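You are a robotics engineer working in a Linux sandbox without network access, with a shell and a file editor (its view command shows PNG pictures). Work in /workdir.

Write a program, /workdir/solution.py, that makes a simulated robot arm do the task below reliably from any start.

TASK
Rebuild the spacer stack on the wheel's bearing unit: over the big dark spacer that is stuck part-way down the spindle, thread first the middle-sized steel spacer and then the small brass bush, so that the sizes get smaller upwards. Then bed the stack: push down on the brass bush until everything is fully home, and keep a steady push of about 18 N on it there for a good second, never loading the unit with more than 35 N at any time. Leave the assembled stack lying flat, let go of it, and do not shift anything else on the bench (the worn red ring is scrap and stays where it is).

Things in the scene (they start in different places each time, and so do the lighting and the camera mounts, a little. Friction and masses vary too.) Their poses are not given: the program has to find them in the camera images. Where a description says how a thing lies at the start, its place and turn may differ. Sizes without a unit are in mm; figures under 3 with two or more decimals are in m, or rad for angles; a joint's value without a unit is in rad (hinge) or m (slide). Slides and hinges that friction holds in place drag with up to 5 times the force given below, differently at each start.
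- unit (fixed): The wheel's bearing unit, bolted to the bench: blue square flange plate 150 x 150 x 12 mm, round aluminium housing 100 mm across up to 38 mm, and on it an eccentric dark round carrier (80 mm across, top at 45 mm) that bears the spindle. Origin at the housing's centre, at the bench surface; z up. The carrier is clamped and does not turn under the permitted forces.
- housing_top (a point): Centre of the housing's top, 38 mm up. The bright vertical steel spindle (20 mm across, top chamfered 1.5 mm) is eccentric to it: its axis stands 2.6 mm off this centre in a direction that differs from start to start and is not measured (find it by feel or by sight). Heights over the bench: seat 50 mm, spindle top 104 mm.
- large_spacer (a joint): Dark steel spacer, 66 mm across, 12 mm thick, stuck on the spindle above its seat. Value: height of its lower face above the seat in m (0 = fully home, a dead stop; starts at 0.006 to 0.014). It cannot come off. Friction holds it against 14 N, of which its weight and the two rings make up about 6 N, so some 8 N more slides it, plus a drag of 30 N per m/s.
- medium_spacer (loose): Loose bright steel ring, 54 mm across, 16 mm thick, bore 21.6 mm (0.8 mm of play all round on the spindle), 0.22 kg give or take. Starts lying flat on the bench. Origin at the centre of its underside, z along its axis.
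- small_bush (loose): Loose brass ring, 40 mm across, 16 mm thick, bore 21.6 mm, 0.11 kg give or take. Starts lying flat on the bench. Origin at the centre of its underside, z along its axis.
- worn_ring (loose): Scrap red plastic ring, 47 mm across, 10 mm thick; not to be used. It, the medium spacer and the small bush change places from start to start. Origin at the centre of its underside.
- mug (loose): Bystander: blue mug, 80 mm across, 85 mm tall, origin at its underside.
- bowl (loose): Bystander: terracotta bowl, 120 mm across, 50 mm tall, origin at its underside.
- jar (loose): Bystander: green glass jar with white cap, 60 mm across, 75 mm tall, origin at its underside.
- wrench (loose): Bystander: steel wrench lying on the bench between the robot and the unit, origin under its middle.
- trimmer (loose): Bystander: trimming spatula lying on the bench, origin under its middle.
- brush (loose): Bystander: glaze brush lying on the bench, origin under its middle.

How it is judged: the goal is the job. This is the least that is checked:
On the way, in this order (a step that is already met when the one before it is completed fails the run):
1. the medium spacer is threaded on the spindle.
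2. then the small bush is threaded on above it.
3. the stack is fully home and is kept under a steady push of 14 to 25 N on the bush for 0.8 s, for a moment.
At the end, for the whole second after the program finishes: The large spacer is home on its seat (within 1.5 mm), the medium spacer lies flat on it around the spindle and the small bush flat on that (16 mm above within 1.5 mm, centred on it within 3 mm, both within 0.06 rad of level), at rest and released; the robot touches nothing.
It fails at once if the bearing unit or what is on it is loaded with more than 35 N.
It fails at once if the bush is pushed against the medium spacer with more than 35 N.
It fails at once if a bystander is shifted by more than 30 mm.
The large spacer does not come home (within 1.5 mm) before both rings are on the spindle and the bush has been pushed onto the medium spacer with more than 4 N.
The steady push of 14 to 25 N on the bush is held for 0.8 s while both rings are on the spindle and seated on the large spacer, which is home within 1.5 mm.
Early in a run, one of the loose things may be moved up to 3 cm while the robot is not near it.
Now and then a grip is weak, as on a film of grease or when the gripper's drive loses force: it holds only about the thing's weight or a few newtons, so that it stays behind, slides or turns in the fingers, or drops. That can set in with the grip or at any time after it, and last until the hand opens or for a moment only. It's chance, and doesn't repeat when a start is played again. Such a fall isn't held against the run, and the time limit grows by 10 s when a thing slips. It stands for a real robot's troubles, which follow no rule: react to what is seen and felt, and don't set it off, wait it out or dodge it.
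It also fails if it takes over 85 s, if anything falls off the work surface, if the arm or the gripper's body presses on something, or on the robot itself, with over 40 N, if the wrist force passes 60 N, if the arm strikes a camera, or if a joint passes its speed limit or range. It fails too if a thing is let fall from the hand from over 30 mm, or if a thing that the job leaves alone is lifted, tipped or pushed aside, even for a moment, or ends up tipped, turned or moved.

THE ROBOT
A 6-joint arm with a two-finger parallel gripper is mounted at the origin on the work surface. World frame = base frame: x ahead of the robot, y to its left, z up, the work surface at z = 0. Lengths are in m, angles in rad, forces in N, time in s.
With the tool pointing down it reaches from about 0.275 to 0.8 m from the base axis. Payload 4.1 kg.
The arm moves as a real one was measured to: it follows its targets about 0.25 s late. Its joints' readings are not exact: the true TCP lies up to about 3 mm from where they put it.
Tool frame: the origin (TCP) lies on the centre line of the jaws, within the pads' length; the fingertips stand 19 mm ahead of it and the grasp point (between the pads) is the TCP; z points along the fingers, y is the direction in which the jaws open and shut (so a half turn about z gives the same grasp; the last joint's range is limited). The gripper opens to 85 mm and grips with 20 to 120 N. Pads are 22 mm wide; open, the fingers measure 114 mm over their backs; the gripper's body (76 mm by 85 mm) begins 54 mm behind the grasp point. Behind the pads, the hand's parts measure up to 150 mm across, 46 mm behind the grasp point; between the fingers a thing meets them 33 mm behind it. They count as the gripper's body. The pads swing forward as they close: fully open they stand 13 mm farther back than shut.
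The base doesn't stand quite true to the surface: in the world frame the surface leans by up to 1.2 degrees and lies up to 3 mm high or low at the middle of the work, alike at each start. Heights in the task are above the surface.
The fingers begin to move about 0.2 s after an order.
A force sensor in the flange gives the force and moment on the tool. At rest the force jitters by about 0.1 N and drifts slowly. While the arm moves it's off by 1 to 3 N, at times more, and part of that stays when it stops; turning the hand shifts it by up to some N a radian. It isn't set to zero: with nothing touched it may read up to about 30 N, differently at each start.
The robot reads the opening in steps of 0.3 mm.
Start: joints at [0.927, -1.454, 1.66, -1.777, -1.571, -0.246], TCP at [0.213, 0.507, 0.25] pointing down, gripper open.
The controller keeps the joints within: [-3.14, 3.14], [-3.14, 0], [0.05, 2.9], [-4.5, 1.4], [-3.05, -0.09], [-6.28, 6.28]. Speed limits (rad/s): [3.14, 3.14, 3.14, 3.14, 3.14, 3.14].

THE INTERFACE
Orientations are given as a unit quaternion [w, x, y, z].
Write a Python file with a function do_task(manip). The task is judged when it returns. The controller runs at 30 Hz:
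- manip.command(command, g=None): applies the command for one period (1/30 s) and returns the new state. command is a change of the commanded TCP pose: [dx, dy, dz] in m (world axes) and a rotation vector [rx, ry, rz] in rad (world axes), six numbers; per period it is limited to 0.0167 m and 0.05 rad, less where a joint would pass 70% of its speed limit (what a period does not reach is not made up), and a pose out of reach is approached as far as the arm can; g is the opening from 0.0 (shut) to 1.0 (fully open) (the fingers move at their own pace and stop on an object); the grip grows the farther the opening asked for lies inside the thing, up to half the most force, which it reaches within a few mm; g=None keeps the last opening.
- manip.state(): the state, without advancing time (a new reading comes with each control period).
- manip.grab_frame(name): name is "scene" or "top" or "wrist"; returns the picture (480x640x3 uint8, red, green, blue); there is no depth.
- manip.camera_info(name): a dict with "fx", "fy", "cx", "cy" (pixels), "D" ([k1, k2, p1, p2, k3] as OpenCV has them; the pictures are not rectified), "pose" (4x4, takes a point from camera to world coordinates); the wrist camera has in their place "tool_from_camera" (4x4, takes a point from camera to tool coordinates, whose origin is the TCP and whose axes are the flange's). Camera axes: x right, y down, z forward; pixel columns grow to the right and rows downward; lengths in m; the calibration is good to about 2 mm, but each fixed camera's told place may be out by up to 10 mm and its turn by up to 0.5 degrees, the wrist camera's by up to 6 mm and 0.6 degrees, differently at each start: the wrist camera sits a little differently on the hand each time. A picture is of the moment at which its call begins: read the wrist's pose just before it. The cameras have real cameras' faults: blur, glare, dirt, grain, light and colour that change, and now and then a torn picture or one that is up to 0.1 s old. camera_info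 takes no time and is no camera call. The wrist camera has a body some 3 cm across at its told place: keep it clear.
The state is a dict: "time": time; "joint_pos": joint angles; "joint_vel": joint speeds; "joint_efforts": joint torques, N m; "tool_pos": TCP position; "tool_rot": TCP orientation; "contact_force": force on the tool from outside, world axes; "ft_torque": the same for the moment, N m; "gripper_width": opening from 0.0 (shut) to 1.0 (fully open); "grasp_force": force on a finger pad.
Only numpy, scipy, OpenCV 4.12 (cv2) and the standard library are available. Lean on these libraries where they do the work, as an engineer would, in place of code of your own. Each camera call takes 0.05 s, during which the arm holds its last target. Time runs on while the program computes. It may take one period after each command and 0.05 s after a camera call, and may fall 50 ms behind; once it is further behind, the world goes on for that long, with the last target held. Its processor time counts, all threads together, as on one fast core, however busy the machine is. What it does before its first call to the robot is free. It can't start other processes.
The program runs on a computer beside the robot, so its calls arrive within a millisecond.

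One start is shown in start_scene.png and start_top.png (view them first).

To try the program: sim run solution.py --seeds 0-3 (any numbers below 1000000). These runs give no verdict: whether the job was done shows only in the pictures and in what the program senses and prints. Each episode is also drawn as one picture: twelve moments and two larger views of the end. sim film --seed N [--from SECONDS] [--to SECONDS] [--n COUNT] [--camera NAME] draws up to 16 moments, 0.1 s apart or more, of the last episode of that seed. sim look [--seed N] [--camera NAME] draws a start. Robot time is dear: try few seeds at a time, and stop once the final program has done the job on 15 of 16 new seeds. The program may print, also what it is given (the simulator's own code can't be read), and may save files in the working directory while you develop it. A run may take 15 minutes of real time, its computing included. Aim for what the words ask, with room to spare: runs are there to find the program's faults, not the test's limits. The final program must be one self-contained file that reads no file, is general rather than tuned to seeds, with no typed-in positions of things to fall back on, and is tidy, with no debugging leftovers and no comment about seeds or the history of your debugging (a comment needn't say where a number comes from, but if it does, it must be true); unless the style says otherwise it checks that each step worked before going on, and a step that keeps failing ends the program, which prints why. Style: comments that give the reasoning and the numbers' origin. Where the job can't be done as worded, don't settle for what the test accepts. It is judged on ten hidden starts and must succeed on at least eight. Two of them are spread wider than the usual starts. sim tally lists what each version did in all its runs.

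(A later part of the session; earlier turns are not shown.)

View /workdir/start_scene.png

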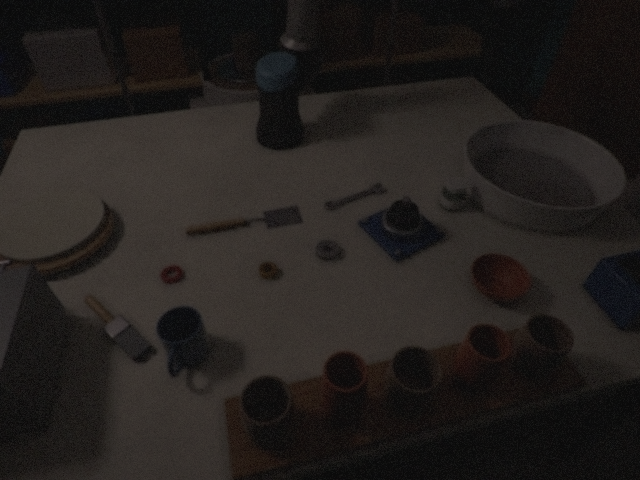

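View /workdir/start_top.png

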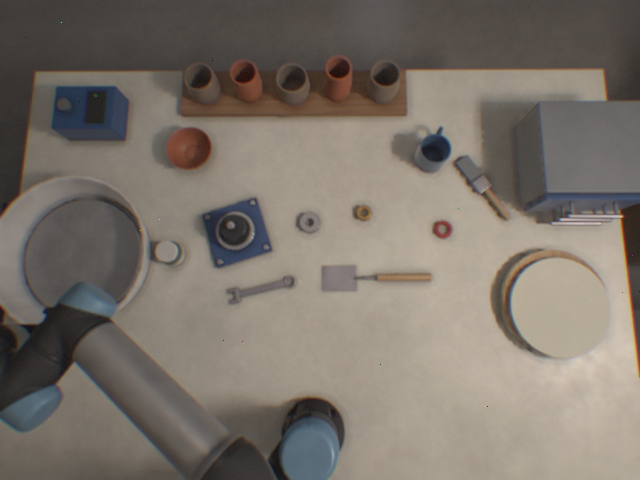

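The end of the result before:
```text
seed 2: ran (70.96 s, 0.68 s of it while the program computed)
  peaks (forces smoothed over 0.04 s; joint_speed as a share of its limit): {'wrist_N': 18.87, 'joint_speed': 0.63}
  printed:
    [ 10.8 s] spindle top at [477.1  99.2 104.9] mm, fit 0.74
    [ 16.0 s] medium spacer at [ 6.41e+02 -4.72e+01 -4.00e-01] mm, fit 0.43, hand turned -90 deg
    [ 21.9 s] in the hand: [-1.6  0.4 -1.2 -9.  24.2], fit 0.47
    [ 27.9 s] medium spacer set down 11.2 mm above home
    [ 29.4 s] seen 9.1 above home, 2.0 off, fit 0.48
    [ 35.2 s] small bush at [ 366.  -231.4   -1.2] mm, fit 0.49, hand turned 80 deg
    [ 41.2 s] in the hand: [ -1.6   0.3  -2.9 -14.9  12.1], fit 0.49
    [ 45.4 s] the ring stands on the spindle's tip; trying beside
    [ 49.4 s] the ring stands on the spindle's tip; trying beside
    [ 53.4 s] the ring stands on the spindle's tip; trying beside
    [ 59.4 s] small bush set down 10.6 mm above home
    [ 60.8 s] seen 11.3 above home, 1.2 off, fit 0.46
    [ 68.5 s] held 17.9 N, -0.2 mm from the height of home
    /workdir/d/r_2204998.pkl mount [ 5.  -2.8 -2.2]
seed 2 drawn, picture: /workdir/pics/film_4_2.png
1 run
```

```bash
cd /workdir; cat >> dv.py <<'E'
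def load(f):
    o=pickle.load(open(f,'rb')); vs=[]
    for d in o['V']:
        v=S.View.__new__(S.View); v.__dict__.update(d); v.image=d['image'].astype(np.float32)
        if v.cam=='wrist': v.pose=v.tool@o['mount']
        vs.append(v)
    return o,vs
E
cat > t3.py <<'E'
from dv import *
o,vs=load('d/r_2204998.pkl'); out=[]
sp=o['spindle']
for i,v in enumerate(vs): print(i,v.t,v.held,v.tool[:3,3]*1e3)
for i,ring,p in [(5,S.SPACER,[.641,-.0472,0]),(6,S.SPACER,[.641,-.0472,0]),(7,S.SPACER,sp+[0,0,.014]),(8,S.SPACER,sp-[0,0,.031]),(9,S.BUSH,[.366,-.2314,0]),(10,S.BUSH,[.366,-.2314,0]),(11,S.BUSH,sp+[0,0,.014]),(12,S.BUSH,sp-[0,0,.015])]:
    v=vs[i]; pose,q=S.fit_ring([v],ring,[np.r_[p,0,0]]); print(i,pose*1e3,q); a=S.ring_outline(ring)(pose,v); out.append(draw(v,a[0][a[2]][::2],55))
sheet(out,4)
L=o['L']
for r in L[(L[:,0]>22)&(L[:,0]<28)|(L[:,0]>41)&(L[:,0]<50)|(L[:,0]>53)][::5]: print(f'{r[0]:.2f}',r[1:4]*1e3,r[4:7]*1e3,r[7:10],r[10:13],f'{r[13]*1e3:.1f} {r[14]:.0f}')
E
python3 t3.py
```

View /workdir/m.png

View /workdir/pics/film_4_2.png

```text
0 0.0 None [213.04 507.04 250.31]
1 3.15 None [469.57  26.24 200.01]
2 5.5 None [372.59  85.38 139.62]
3 6.5917 None [396.32  87.89 140.46]
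4 7.675 None [426.33  87.89 140.47]
5 12.5833 None [566.56 -57.06 150.  ]
6 15.9667 None [641.01 -47.36  43.46]
7 21.9167 medium spacer [477.03  99.17 136.96]
8 29.4333 None [476.94  99.36 139.79]
9 32.05 None [ 280.63 -269.06  150.01]
10 35.2417 None [ 366.55 -231.4    45.96]
11 41.1917 small bush [476.98  99.16 139.12]
12 60.8417 None [476.35 100.07 139.81]
5 [641.03 -47.43   0.07   0.37   0.48] 0.5681785722541236
6 [640.85 -45.12  -3.34   1.24   3.44] 0.3470322957904987
7 [476.    99.57 118.08  -4.36   4.13] 0.4572151959628536
8 [475.24  99.88  71.57  -1.83   0.42] 0.4662216578546223
9 [ 366.52 -231.44    0.22   -1.13    0.42] 0.5942561912566525
10 [ 365.21 -231.73   -1.89   -7.93    1.37] 0.4916382315096163
11 [475.61  99.5  116.15  -2.64   2.8 ] 0.4770344627540656
12 [476.11  99.63  90.3    1.93  -0.08] 0.46098532564902545
22.10 [477.16  99.19 136.43] [477.02  99.18 136.96] [ 2.42 -3.29 -2.68] [ 0.22 -0.04 -0.02] 51.0 63
22.27 [478.62  98.82 127.25] [477.28  99.14 135.64] [ 2.19 -2.9  -1.76] [ 0.21 -0.03 -0.02] 51.0 63
22.43 [478.62  98.82 127.25] [477.97  98.96 130.51] [ 1.5  -3.18 -2.67] [ 0.22 -0.05 -0.03] 51.0 63
22.60 [478.62  98.82 127.25] [478.34  98.87 128.09] [ 1.65 -3.47 -2.96] [ 0.22 -0.05 -0.03] 51.0 63
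22.77 [478.62  98.82 127.25] [478.47  98.84 127.38] [ 1.62 -3.05 -2.11] [ 0.21 -0.04 -0.03] 51.0 63
22.93 [478.62  98.82 127.09] [478.51  98.83 127.19] [0.21 0.03 0.05] [ 0.2  -0.04 -0.02] 51.0 63
23.10 [478.62  98.82 126.25] [478.52  98.84 126.98] [0.07 0.28 0.21] [ 0.2  -0.05 -0.03] 51.0 63
23.27 [478.62  98.82 125.42] [478.52  98.84 126.39] [0.2  0.3  0.22] [ 0.2  -0.04 -0.04] 51.0 63
23.43 [478.62  98.83 124.59] [478.52  98.83 125.63] [0.03 0.16 0.07] [ 0.2  -0.04 -0.04] 51.0 63
23.60 [478.62  98.83 123.75] [478.52  98.84 124.82] [-0.17  0.17  0.3 ] [ 0.2  -0.05 -0.03] 51.0 63
23.77 [478.62  98.83 122.92] [478.52  98.83 123.99] [-0.26  0.27  0.47] [ 0.21 -0.05 -0.04] 51.0 63
23.93 [478.62  98.83 122.09] [478.52  98.84 123.15] [-0.08  0.17  0.33] [ 0.2  -0.03 -0.03] 51.0 63
24.10 [478.61  98.83 122.18] [478.49  98.86 122.39] [-1.61  0.65  3.68] [ 0.3   0.55 -0.03] 51.0 63
24.27 [478.51  98.87 121.75] [478.49  98.9  122.09] [-2.65  1.05  5.65] [ 0.33  0.9  -0.02] 51.0 63
24.43 [478.36  98.92 121.61] [478.41  98.96 121.93] [-3.12  0.85  6.59] [ 0.38  1.03 -0.03] 51.0 63
24.60 [478.2   98.96 121.47] [478.3   99.01 121.8 ] [-3.21  0.93  7.06] [ 0.41  1.07 -0.02] 51.0 63
24.77 [478.03  99.   121.34] [478.12  99.05 121.63] [-3.59  1.02  6.39] [ 0.43  1.09 -0.02] 51.0 63
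24.93 [477.85  99.05 121.15] [477.96  99.08 121.47] [-3.32  0.67  6.39] [ 0.39  1.04 -0.03] 51.0 63
25.10 [477.66  99.08 120.59] [477.52  99.11 120.94] [-2.7   0.64  0.48] [ 0.28  0.87 -0.03] 51.0 63
25.27 [477.54  99.12 119.75] [477.41  99.14 120.52] [-2.12  0.81 -0.06] [ 0.32  0.7  -0.02] 51.0 63
25.43 [477.45  99.15 118.92] [477.31  99.18 119.84] [-2.17  0.8   0.15] [ 0.34  0.52 -0.03] 51.0 63
25.60 [477.39  99.17 116.09] [477.26  99.21 118.96] [-1.71  0.23  0.83] [ 0.35  0.42 -0.03] 51.0 63
25.77 [477.36  99.18 112.75] [477.19  99.24 116.84] [-0.94  0.79  0.42] [ 0.36  0.4  -0.03] 51.0 63
25.93 [477.34  99.2  109.42] [477.13  99.27 113.88] [-1.07  0.73  0.42] [ 0.38  0.44 -0.03] 51.0 63
26.10 [477.31  99.22 106.09] [477.09  99.28 110.64] [-1.63  0.39  0.64] [ 0.39  0.5  -0.03] 51.0 63
26.27 [477.27  99.23 102.75] [477.04  99.31 107.33] [-2.83  0.68 -0.26] [ 0.39  0.55 -0.04] 51.0 63
26.43 [477.21  99.25  99.88] [477.    99.31 104.01] [-1.59  0.89  0.39] [ 0.38  0.49 -0.03] 51.0 63
26.60 [477.17  99.26  98.41] [476.98  99.33 101.07] [-1.76  0.35 -0.05] [ 0.38  0.36 -0.04] 51.0 63
26.77 [477.15  99.27  97.56] [476.95  99.33  99.11] [-1.27  0.09  0.56] [ 0.35  0.3  -0.03] 51.0 63
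26.93 [477.12  99.27  96.72] [476.94  99.34  97.89] [-1.29  0.5   0.31] [ 0.33  0.26 -0.04] 51.0 63
27.10 [477.1   99.28  95.89] [476.92  99.33  96.95] [-0.98  0.81  0.08] [ 0.33  0.24 -0.03] 51.0 63
27.27 [477.1   99.29  95.06] [476.91  99.34  96.09] [-0.94  0.59  0.03] [ 0.31  0.21 -0.03] 51.0 63
27.43 [477.08  99.3   94.22] [476.9   99.34  95.25] [-1.24  0.2   0.4 ] [ 0.31  0.19 -0.04] 51.0 63
27.60 [477.07  99.3   93.39] [476.9   99.35  94.43] [-0.86  0.02  0.13] [ 0.3   0.18 -0.04] 51.0 63
27.77 [477.07  99.3   92.56] [476.91  99.35  93.62] [-1.25  0.55  1.94] [ 0.31  0.32 -0.03] 51.0 63
27.93 [476.94  99.36  94.  ] [476.97  99.38  93.39] [-3.16  0.57  5.37] [ 0.35  0.75 -0.02] 51.0 63
41.12 [477.05  99.22 139.19] [476.89  98.84 139.13] [-2.22 -1.94 -0.68] [ 0.22 -0.04 -0.03] 37.3 60
41.44 [478.07  99.02 133.9 ] [477.01  99.19 139.07] [-2.7  -2.05 -0.61] [ 0.21 -0.03 -0.03] 37.3 60
41.61 [478.61  98.92 131.1 ] [477.69  99.06 135.8 ] [-2.67 -1.21 -1.04] [ 0.21 -0.05 -0.03] 37.3 60
41.77 [478.61  98.92 131.1 ] [478.24  98.98 132.53] [-3.06 -1.25 -1.03] [ 0.21 -0.04 -0.04] 37.3 60
41.94 [478.61  98.92 131.1 ] [478.46  98.95 131.45] [-2.9  -1.11 -0.95] [ 0.21 -0.05 -0.04] 37.3 60
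42.11 [478.61  98.92 131.1 ] [478.53  98.93 131.15] [-2.88 -1.02 -0.74] [ 0.2  -0.04 -0.03] 37.3 60
42.27 [478.61  98.92 130.44] [478.55  98.93 131.02] [-0.01 -0.31  0.3 ] [ 0.2  -0.05 -0.03] 37.3 60
42.44 [478.61  98.92 129.6 ] [478.56  98.93 130.58] [ 0.66 -0.17  0.38] [ 0.2  -0.03 -0.03] 37.3 60
42.61 [478.62  98.92 128.77] [478.55  98.94 129.86] [ 0.85 -0.68  0.57] [ 0.19 -0.04 -0.02] 37.3 60
42.77 [478.63  98.91 127.94] [478.55  98.93 129.05] [ 0.03 -0.28 -0.02] [ 0.21 -0.04 -0.04] 37.3 60
42.94 [478.63  98.91 127.1 ] [478.57  98.92 128.23] [ 0.32 -0.75  0.04] [ 0.21 -0.04 -0.03] 37.3 60
43.11 [478.63  98.9  126.27] [478.57  98.92 127.4 ] [-0.29 -0.24  0.09] [ 0.2  -0.05 -0.04] 37.3 60
43.27 [478.63  98.9  125.44] [478.6   98.91 126.6 ] [ 0.26 -0.26  0.99] [ 0.23 -0.01 -0.03] 37.3 60
43.44 [478.63  98.9  125.76] [478.75  98.93 126.01] [0.26 0.61 5.36] [ 0.29  0.2  -0.02] 37.3 61
43.61 [478.63  98.9  125.57] [478.79  98.92 125.92] [-0.08  0.25  6.25] [ 0.28  0.28 -0.03] 37.3 61
43.77 [478.63  98.9  125.56] [478.8   98.93 125.9 ] [-0.19  0.34  6.48] [ 0.28  0.29 -0.01] 37.3 61
43.94 [478.63  98.9  125.55] [478.81  98.92 125.89] [-0.23  0.12  6.49] [ 0.28  0.3  -0.02] 37.3 61
44.11 [478.63  98.9  125.54] [478.81  98.92 125.88] [-0.19  0.38  6.63] [ 0.28  0.3  -0.02] 37.3 61
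44.27 [478.63  98.9  125.52] [478.81  98.93 125.87] [-0.16  0.38  6.57] [ 0.29  0.31 -0.02] 37.3 61
44.44 [478.63  98.9  125.52] [478.82  98.93 125.87] [-0.26 -0.09  6.65] [ 0.3   0.31 -0.02] 37.3 61
44.61 [478.63  98.9  125.52] [478.82  98.93 125.87] [-0.12 -0.14  6.8 ] [ 0.29  0.32 -0.01] 37.3 61
44.77 [478.63  98.9  125.51] [478.82  98.93 125.86] [-0.06  0.2   6.92] [ 0.29  0.32 -0.02] 37.3 61
44.94 [478.63  98.9  125.51] [478.82  98.93 125.86] [-0.38  0.11  6.95] [ 0.29  0.32 -0.03] 37.3 61
45.11 [478.63  98.9  125.51] [478.82  98.93 125.86] [-0.21  0.17  6.71] [ 0.29  0.32 -0.02] 37.3 61
45.27 [478.63  98.9  125.5 ] [478.82  98.93 125.85] [-0.43  0.16  6.66] [ 0.29  0.32 -0.03] 37.3 61
45.44 [478.63  98.9  127.44] [478.82  98.93 125.85] [-0.3   0.25  6.77] [ 0.29  0.32 -0.02] 37.3 61
45.61 [479.66  98.91 131.1 ] [478.56  98.92 127.15] [ 0.58 -0.78 -0.01] [ 0.2  -0.03 -0.03] 37.3 60
45.77 [481.61  98.92 131.1 ] [479.48  98.95 129.72] [ 0.45 -0.52 -0.13] [ 0.21 -0.04 -0.02] 37.3 60
45.94 [481.61  98.92 131.1 ] [480.85  98.92 130.66] [ 0.4   0.27 -0.28] [ 0.2  -0.05 -0.04] 37.3 60
46.11 [481.61  98.92 131.1 ] [481.35  98.93 130.93] [ 0.55 -0.68 -0.41] [ 0.21 -0.05 -0.03] 37.3 60
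46.27 [481.61  98.92 131.1 ] [481.5   98.93 131.01] [ 0.64 -0.5  -0.49] [ 0.21 -0.04 -0.03] 37.3 60
46.44 [481.61  98.92 130.44] [481.54  98.93 130.99] [-0.41 -0.08  0.2 ] [ 0.21 -0.04 -0.02] 37.3 60
46.61 [481.61  98.92 129.6 ] [481.56  98.93 130.57] [-0.44  0.06 -0.28] [ 0.21 -0.04 -0.03] 37.3 60
46.77 [481.61  98.92 128.77] [481.55  98.93 129.86] [-0.48  0.37  0.14] [ 0.22 -0.04 -0.03] 37.3 60
46.94 [481.61  98.92 127.94] [481.55  98.93 129.06] [ 0.36 -0.22  0.24] [ 0.21 -0.04 -0.03] 37.3 60
47.11 [481.61  98.92 127.1 ] [481.55  98.93 128.23] [-0.32  0.21 -0.08] [ 0.22 -0.04 -0.02] 37.3 60
47.27 [481.61  98.92 126.27] [481.56  98.93 127.41] [-0.37 -0.08  0.25] [ 0.21 -0.04 -0.03] 37.3 60
47.44 [481.61  98.92 126.43] [481.65  98.92 126.69] [-0.63 -0.19  3.93] [ 0.22  0.05 -0.03] 37.3 60
47.61 [481.59  98.92 126.17] [481.74  98.92 126.51] [-1.1  -0.12  5.72] [ 0.24  0.21 -0.03] 37.3 61
47.77 [481.57  98.91 126.14] [481.76  98.92 126.48] [-0.95 -0.16  6.02] [ 0.23  0.23 -0.02] 37.3 61
47.94 [481.55  98.91 126.11] [481.76  98.91 126.46] [-0.92 -0.24  6.2 ] [ 0.24  0.2  -0.03] 37.3 61
48.11 [481.54  98.91 126.11] [481.76  98.9  126.45] [-0.66  0.05  6.41] [ 0.24  0.18 -0.03] 37.3 61
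48.27 [481.54  98.91 126.1 ] [481.76  98.9  126.45] [-0.86 -0.07  6.56] [ 0.24  0.17 -0.02] 37.3 61
48.44 [481.53  98.91 126.1 ] [481.75  98.9  126.45] [-0.63 -0.12  6.52] [ 0.24  0.17 -0.03] 37.3 61
48.61 [481.53  98.91 126.09] [481.75  98.9  126.45] [-0.53  0.01  6.4 ] [ 0.24  0.16 -0.02] 37.3 61
48.77 [481.53  98.91 126.1 ] [481.75  98.91 126.45] [-0.56  0.18  6.64] [ 0.24  0.17 -0.02] 37.3 61
48.94 [481.53  98.91 126.1 ] [481.75  98.91 126.44] [-0.41 -0.13  6.66] [ 0.23  0.16 -0.03] 37.3 61
49.11 [481.53  98.91 126.09] [481.75  98.9  126.44] [-0.39  0.21  6.61] [ 0.24  0.16 -0.02] 37.3 61
49.27 [481.53  98.91 126.09] [481.75  98.9  126.44] [-0.56 -0.29  6.76] [ 0.24  0.15 -0.02] 37.3 61
49.44 [481.53  98.91 126.57] [481.75  98.9  126.44] [-0.61  0.05  6.56] [ 0.23  0.15 -0.02] 37.3 61
49.61 [481.39  99.16 131.1 ] [481.51  98.91 127.07] [0.09 0.65 0.65] [ 0.21 -0.03 -0.02] 37.3 60
49.77 [480.11 101.52 131.1 ] [481.24  99.39 129.52] [-0.05  0.74  0.01] [ 0.2  -0.05 -0.03] 37.3 60
49.94 [480.11 101.52 131.1 ] [480.5  100.73 130.6 ] [-0.02  0.22  0.28] [ 0.22 -0.03 -0.03] 37.3 60
53.11 [480.08 101.54 125.98] [480.28 101.53 126.33] [-0.43  0.09  6.91] [ 0.17  0.29 -0.03] 37.3 61
53.27 [480.08 101.54 125.98] [480.28 101.52 126.33] [-0.52  0.38  6.53] [ 0.17  0.29 -0.03] 37.3 61
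53.44 [480.08 101.54 125.98] [480.28 101.53 126.33] [-0.49  0.44  6.63] [ 0.17  0.29 -0.02] 37.3 61
53.61 [480.08 101.54 131.1 ] [480.15 101.54 126.65] [-0.68  0.92  1.3 ] [ 0.18  0.06 -0.02] 37.3 60
53.77 [477.11 101.52 131.1 ] [479.78 101.52 129.08] [ 0.55  1.06 -0.07] [ 0.2  -0.05 -0.03] 37.3 60
53.94 [477.11 101.52 131.1 ] [478.2  101.53 130.46] [-0.32  0.13  0.07] [ 0.2  -0.02 -0.02] 37.3 60
54.11 [477.11 101.52 131.1 ] [477.4  101.53 130.88] [-0.23 -0.26  0.08] [ 0.21 -0.04 -0.03] 37.3 60
54.27 [477.11 101.52 131.1 ] [477.14 101.53 131.  ] [-0.29  0.13  0.14] [ 0.21 -0.04 -0.03] 37.3 60
54.44 [477.11 101.52 130.44] [477.08 101.53 130.99] [ 0.27 -0.2   0.01] [ 0.21 -0.03 -0.03] 37.3 60
54.61 [477.11 101.52 129.6 ] [477.06 101.52 130.56] [ 0.57 -0.41 -0.04] [ 0.22 -0.04 -0.03] 37.3 60
54.77 [477.11 101.52 128.77] [477.05 101.52 129.85] [-0.59  0.04 -0.29] [ 0.21 -0.04 -0.04] 37.3 60
54.94 [477.11 101.52 127.94] [477.05 101.52 129.06] [ 0.07 -0.17  0.11] [ 0.21 -0.04 -0.03] 37.3 60
55.11 [477.11 101.52 127.1 ] [477.05 101.52 128.23] [-0.21 -0.19  0.16] [ 0.2  -0.04 -0.04] 37.3 60
55.27 [477.11 101.52 126.27] [477.05 101.53 127.4 ] [-0.14  0.46  0.5 ] [ 0.2  -0.05 -0.04] 37.3 60
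55.44 [477.11 101.52 125.44] [477.05 101.52 126.57] [-0.02  0.4   0.13] [ 0.21 -0.04 -0.03] 37.3 60
55.61 [477.11 101.52 125.69] [477.15 101.47 125.91] [-0.77 -1.55  2.94] [-0.29  0.26 -0.03] 37.3 60
55.77 [477.07 101.46 125.37] [477.14 101.34 125.7 ] [-0.9  -1.42  3.92] [-0.34  0.36 -0.03] 37.3 60
55.94 [477.02 101.4  125.27] [477.13 101.28 125.6 ] [-1.26 -1.66  4.52] [-0.4   0.39 -0.03] 37.3 61
56.11 [476.96 101.31 125.16] [477.1  101.21 125.49] [-1.4  -2.09  4.81] [-0.44  0.39 -0.04] 37.3 61
56.27 [476.89 101.22 125.07] [477.05 101.13 125.4 ] [-1.57 -1.95  4.58] [-0.45  0.39 -0.03] 37.3 61
56.44 [476.83 101.12 124.98] [477.   101.03 125.31] [-1.37 -1.69  4.47] [-0.45  0.37 -0.03] 37.3 61
56.61 [476.77 101.04 124.88] [476.94 100.94 125.21] [-1.21 -1.77  4.66] [-0.45  0.36 -0.03] 37.3 61
56.77 [476.72 100.96 124.78] [476.88 100.86 125.11] [-1.18 -2.36  4.43] [-0.45  0.36 -0.03] 37.3 61
56.94 [476.68 100.87 124.69] [476.83 100.77 125.02] [-0.85 -2.06  4.29] [-0.45  0.36 -0.02] 37.3 61
57.11 [476.64 100.77 124.58] [476.77 100.68 124.91] [-0.66 -2.01  4.08] [-0.48  0.34 -0.03] 37.3 61
57.27 [476.59 100.64 124.28] [476.54 100.54 124.59] [-0.93 -3.51  0.54] [-0.63  0.34 -0.02] 37.3 60
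57.44 [476.54 100.48 123.44] [476.48 100.46 124.26] [-1.08 -2.72  0.54] [-0.51  0.33 -0.03] 37.3 60
57.61 [476.49 100.38 122.61] [476.45 100.34 123.64] [-1.07 -1.95  0.4 ] [-0.42  0.25 -0.03] 37.3 60
57.77 [476.46 100.33 120.06] [476.42 100.25 122.77] [-0.75 -1.45  0.84] [-0.36  0.19 -0.03] 37.3 60
57.94 [476.45 100.29 118.42] [476.39 100.19 120.94] [-0.59 -2.06  0.69] [-0.32  0.16 -0.04] 37.3 60
58.11 [476.42 100.25 117.53] [476.36 100.15 119.19] [-1.06 -1.1   0.44] [-0.28  0.14 -0.03] 37.3 60
58.27 [476.41 100.23 116.7 ] [476.35 100.13 117.98] [-0.91 -2.03  0.38] [-0.22  0.12 -0.04] 37.3 60
58.44 [476.4  100.19 115.86] [476.33 100.11 117.04] [-0.05 -1.54  0.35] [-0.18  0.11 -0.02] 37.3 60
58.61 [476.39 100.17 115.03] [476.32 100.1  116.17] [-0.16 -0.77  1.  ] [-0.16  0.1  -0.03] 37.3 60
58.77 [476.39 100.17 114.2 ] [476.32 100.08 115.34] [-0.85 -0.86  0.39] [-0.12  0.08 -0.04] 37.3 60
58.94 [476.39 100.16 113.36] [476.31 100.08 114.49] [-0.43 -0.87  0.3 ] [-0.11  0.08 -0.03] 37.3 60
59.11 [476.38 100.16 112.53] [476.31 100.07 113.67] [ 0.03 -0.67  0.07] [-0.1   0.08 -0.02] 37.3 60
59.27 [476.38 100.16 111.7 ] [476.31 100.07 112.83] [-0.6  -0.79  2.09] [-0.08  0.1  -0.04] 37.3 60
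59.44 [476.36 100.06 113.24] [476.48 100.04 112.68] [-1.68 -1.12  5.61] [-0.06  0.47 -0.01] 37.3 61
59.61 [476.36 100.06 113.24] [476.33 100.02 112.9 ] [ 0.29 -0.83  0.54] [ 0.   -0.   -0.03] 37.3 60
59.77 [476.36 100.06 113.24] [476.35 100.07 113.14] [0.33 0.44 1.23] [ 0.2  -0.03 -0.03] 51.9 0
59.94 [476.36 100.06 113.24] [476.35 100.07 113.22] [0.26 0.46 1.26] [ 0.2  -0.03 -0.02] 51.9 0
60.11 [476.36 100.06 128.87] [476.27 100.07 114.03] [-0.01  0.39  0.93] [ 0.21 -0.04 -0.03] 51.9 0
60.27 [476.36 100.06 139.88] [476.39 100.06 123.9 ] [-0.65 -0.26  0.56] [ 0.22 -0.05 -0.04] 51.9 0
60.44 [476.36 100.06 139.88] [476.55 100.06 134.52] [ 0.6  -0.2   2.04] [ 0.21 -0.04 -0.03] 51.9 0
60.61 [476.36 100.06 139.88] [476.42 100.06 138.38] [0.8  0.15 0.92] [ 0.21 -0.03 -0.03] 51.9 0
60.77 [476.36 100.06 139.88] [476.37 100.06 139.48] [0.2  0.05 0.37] [ 0.21 -0.04 -0.03] 51.9 0
61.09 [476.81  99.51 135.21] [476.36 100.07 139.81] [-0.22 -0.09  0.75] [ 0.22 -0.04 -0.03] 51.9 0
61.26 [477.05  99.22 132.75] [476.67  99.72 136.94] [0.89 0.73 0.54] [ 0.2  -0.03 -0.02] 43.6 0
61.42 [477.05  99.22 132.75] [476.9   99.38 134.07] [-0.1  -0.21  1.36] [ 0.2  -0.03 -0.02] 25.2 0
61.59 [477.05  99.22 132.75] [477.    99.26 133.11] [-0.24 -0.28  0.95] [ 0.21 -0.04 -0.03] 24.8 0
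61.76 [477.05  99.22 132.75] [477.03  99.23 132.85] [-0.35  0.02  0.88] [ 0.2  -0.04 -0.03] 24.8 0
61.92 [477.05  99.22 131.8 ] [477.05  99.22 132.73] [-0.11 -0.02  0.07] [ 0.2  -0.05 -0.03] 24.8 0
62.09 [477.05  99.22 130.6 ] [477.05  99.22 132.1 ] [-0.28  0.39  0.14] [ 0.2  -0.04 -0.03] 24.8 0
62.26 [477.06  99.22 129.41] [477.05  99.22 131.08] [0.61 0.72 0.01] [ 0.2  -0.03 -0.03] 24.8 0
62.42 [477.06  99.22 128.21] [477.05  99.22 129.93] [0.72 0.07 0.08] [ 0.2  -0.04 -0.02] 24.8 0
62.59 [477.06  99.22 127.02] [477.04  99.22 128.74] [ 0.27 -0.06  0.42] [ 0.21 -0.04 -0.03] 24.8 0
62.76 [477.06  99.22 125.83] [477.05  99.22 127.55] [0.26 0.08 0.04] [ 0.2  -0.04 -0.03] 24.8 0
62.92 [477.06  99.22 124.6 ] [477.05  99.22 126.36] [ 1.04  0.54 -0.18] [ 0.2  -0.02 -0.02] 24.8 0
63.09 [477.05  99.23 123.59] [477.3   99.27 125.54] [-1.59  0.86  9.66] [ 0.39  0.51 -0.01] 25.2 4
63.26 [477.02  99.25 123.01] [477.35  99.28 124.64] [-1.75  0.75  9.08] [ 0.4   0.5  -0.01] 25.2 4
63.42 [476.99  99.26 122.4 ] [477.34  99.29 123.89] [-1.06  0.2   9.15] [0.4  0.47 0.  ] 25.2 4
63.59 [476.98  99.26 121.82] [477.33  99.31 123.26] [-0.81  0.06  9.66] [ 0.42  0.43 -0.  ] 25.2 4
63.76 [476.97  99.26 121.24] [477.32  99.31 122.66] [-1.01  0.16  9.15] [ 0.42  0.41 -0.01] 25.2 4
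63.92 [476.96  99.27 120.65] [477.32  99.31 122.07] [-1.03  0.63  9.05] [ 0.43  0.39 -0.01] 25.2 4
64.09 [476.94  99.27 120.04] [477.32  99.31 121.49] [-1.39  0.32  9.01] [ 0.44  0.37 -0.02] 25.2 4
64.26 [476.92  99.28 119.45] [477.31  99.32 120.9 ] [-1.27  0.3   9.12] [ 0.44  0.35 -0.02] 25.2 4
64.42 [476.9   99.29 118.84] [477.3   99.33 120.31] [-1.18  0.47  8.91] [ 0.46  0.31 -0.01] 25.2 4
64.59 [476.9   99.29 118.23] [477.29  99.33 119.71] [-0.71  0.33  8.81] [ 0.46  0.29 -0.01] 25.2 4
64.76 [476.89  99.3  117.62] [477.29  99.35 119.11] [-0.79  0.17  9.85] [ 0.45  0.28 -0.02] 25.2 4
64.92 [476.89  99.3  117.06] [477.28  99.35 118.5 ] [-0.56  0.64  9.32] [ 0.48  0.28 -0.02] 25.2 4
65.09 [476.89  99.3  116.47] [477.28  99.36 117.91] [-0.37  0.7   8.89] [ 0.48  0.27 -0.02] 25.2 4
65.26 [476.88  99.31 115.86] [477.28  99.36 117.32] [-0.65  1.12  8.67] [ 0.49  0.26 -0.02] 25.2 4
65.42 [476.86  99.33 115.24] [477.28  99.37 116.73] [-1.18  1.    8.99] [ 0.47  0.25 -0.02] 25.2 4
65.59 [476.85  99.34 114.94] [477.27  99.38 116.15] [-1.   0.5  8.8] [ 0.47  0.22 -0.02] 25.2 4
65.76 [476.83  99.35 114.63] [477.26  99.38 115.73] [-0.56  0.54  8.52] [ 0.46  0.19 -0.03] 25.2 4
65.92 [476.83  99.36 114.31] [477.26  99.39 115.39] [-0.68  0.68  8.3 ] [ 0.45  0.18 -0.03] 25.2 4
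66.09 [476.82  99.36 113.99] [477.25  99.39 115.07] [-0.1   0.97  8.19] [ 0.45  0.17 -0.03] 25.2 4
66.26 [476.82  99.37 113.67] [477.25  99.4  114.75] [-0.47  0.54  8.39] [ 0.44  0.15 -0.03] 25.2 4
66.42 [476.82  99.37 113.36] [477.26  99.4  114.44] [-0.55  0.19  8.83] [ 0.43  0.15 -0.03] 25.2 4
66.59 [476.82  99.38 113.05] [477.25  99.41 114.12] [-0.44  0.46  9.  ] [ 0.43  0.15 -0.03] 25.2 4
66.76 [476.82  99.38 112.74] [477.25  99.41 113.82] [-0.41  0.7   8.62] [ 0.43  0.14 -0.03] 25.2 4
66.92 [476.79  99.39 112.51] [477.31  99.45 113.69] [-2.75  0.93 13.54] [ 0.59  0.73 -0.  ] 25.2 7
67.09 [476.69  99.42 112.41] [477.36  99.47 113.62] [-3.63  1.13 16.43] [ 0.55  0.94 -0.01] 25.2 8
67.26 [476.59  99.45 112.39] [477.37  99.47 113.58] [-3.91  0.88 18.21] [0.53 1.05 0.  ] 25.2 9
67.42 [476.49  99.47 112.39] [477.35  99.47 113.58] [-3.01  0.86 18.15] [ 0.5   0.89 -0.  ] 25.2 9
67.59 [476.42  99.49 112.39] [477.31  99.48 113.59] [-2.59  0.65 17.43] [0.47 0.64 0.  ] 25.2 9
67.76 [476.37  99.5  112.37] [477.27  99.49 113.59] [-1.81  0.52 17.42] [ 0.46  0.45 -0.01] 25.2 9
67.92 [476.34  99.51 112.34] [477.25  99.49 113.59] [-1.21  0.62 17.14] [ 0.44  0.33 -0.01] 25.2 9
68.09 [476.33  99.52 112.31] [477.24  99.5  113.58] [-0.95  0.47 17.44] [ 0.43  0.29 -0.01] 25.2 9
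68.26 [476.31  99.52 112.29] [477.24  99.49 113.57] [-0.85  0.35 17.58] [ 0.42  0.29 -0.01] 25.2 9
68.42 [476.3   99.52 112.28] [477.24  99.49 113.57] [-1.    0.24 17.65] [ 0.41  0.3  -0.01] 25.2 9
68.59 [476.3   99.52 113.41] [477.23  99.5  113.57] [-0.98  0.47 17.84] [ 0.41  0.29 -0.01] 25.2 9
68.76 [476.3   99.52 124.69] [476.58  99.49 114.16] [-0.1   0.18 -1.24] [ 0.21 -0.01 -0.03] 24.8 0
68.92 [476.3   99.52 140.57] [476.28  99.52 121.4 ] [ 0.76  1.08 -0.33] [ 0.21 -0.04 -0.02] 24.8 0
69.09 [476.3   99.52 149.71] [476.44  99.52 134.21] [ 0.51  0.75 -0.02] [ 0.21 -0.03 -0.03] 24.8 0
69.26 [476.3   99.52 150.  ] [476.47  99.52 144.44] [ 0.13  0.06 -0.08] [ 0.21 -0.03 -0.03] 24.8 0
69.42 [476.3   99.52 150.  ] [476.37  99.52 148.43] [-0.04  0.75 -0.26] [ 0.21 -0.04 -0.04] 24.8 0
69.59 [476.3   99.52 150.  ] [476.31  99.53 149.58] [ 0.01  0.04 -0.57] [ 0.21 -0.04 -0.03] 24.8 0
```

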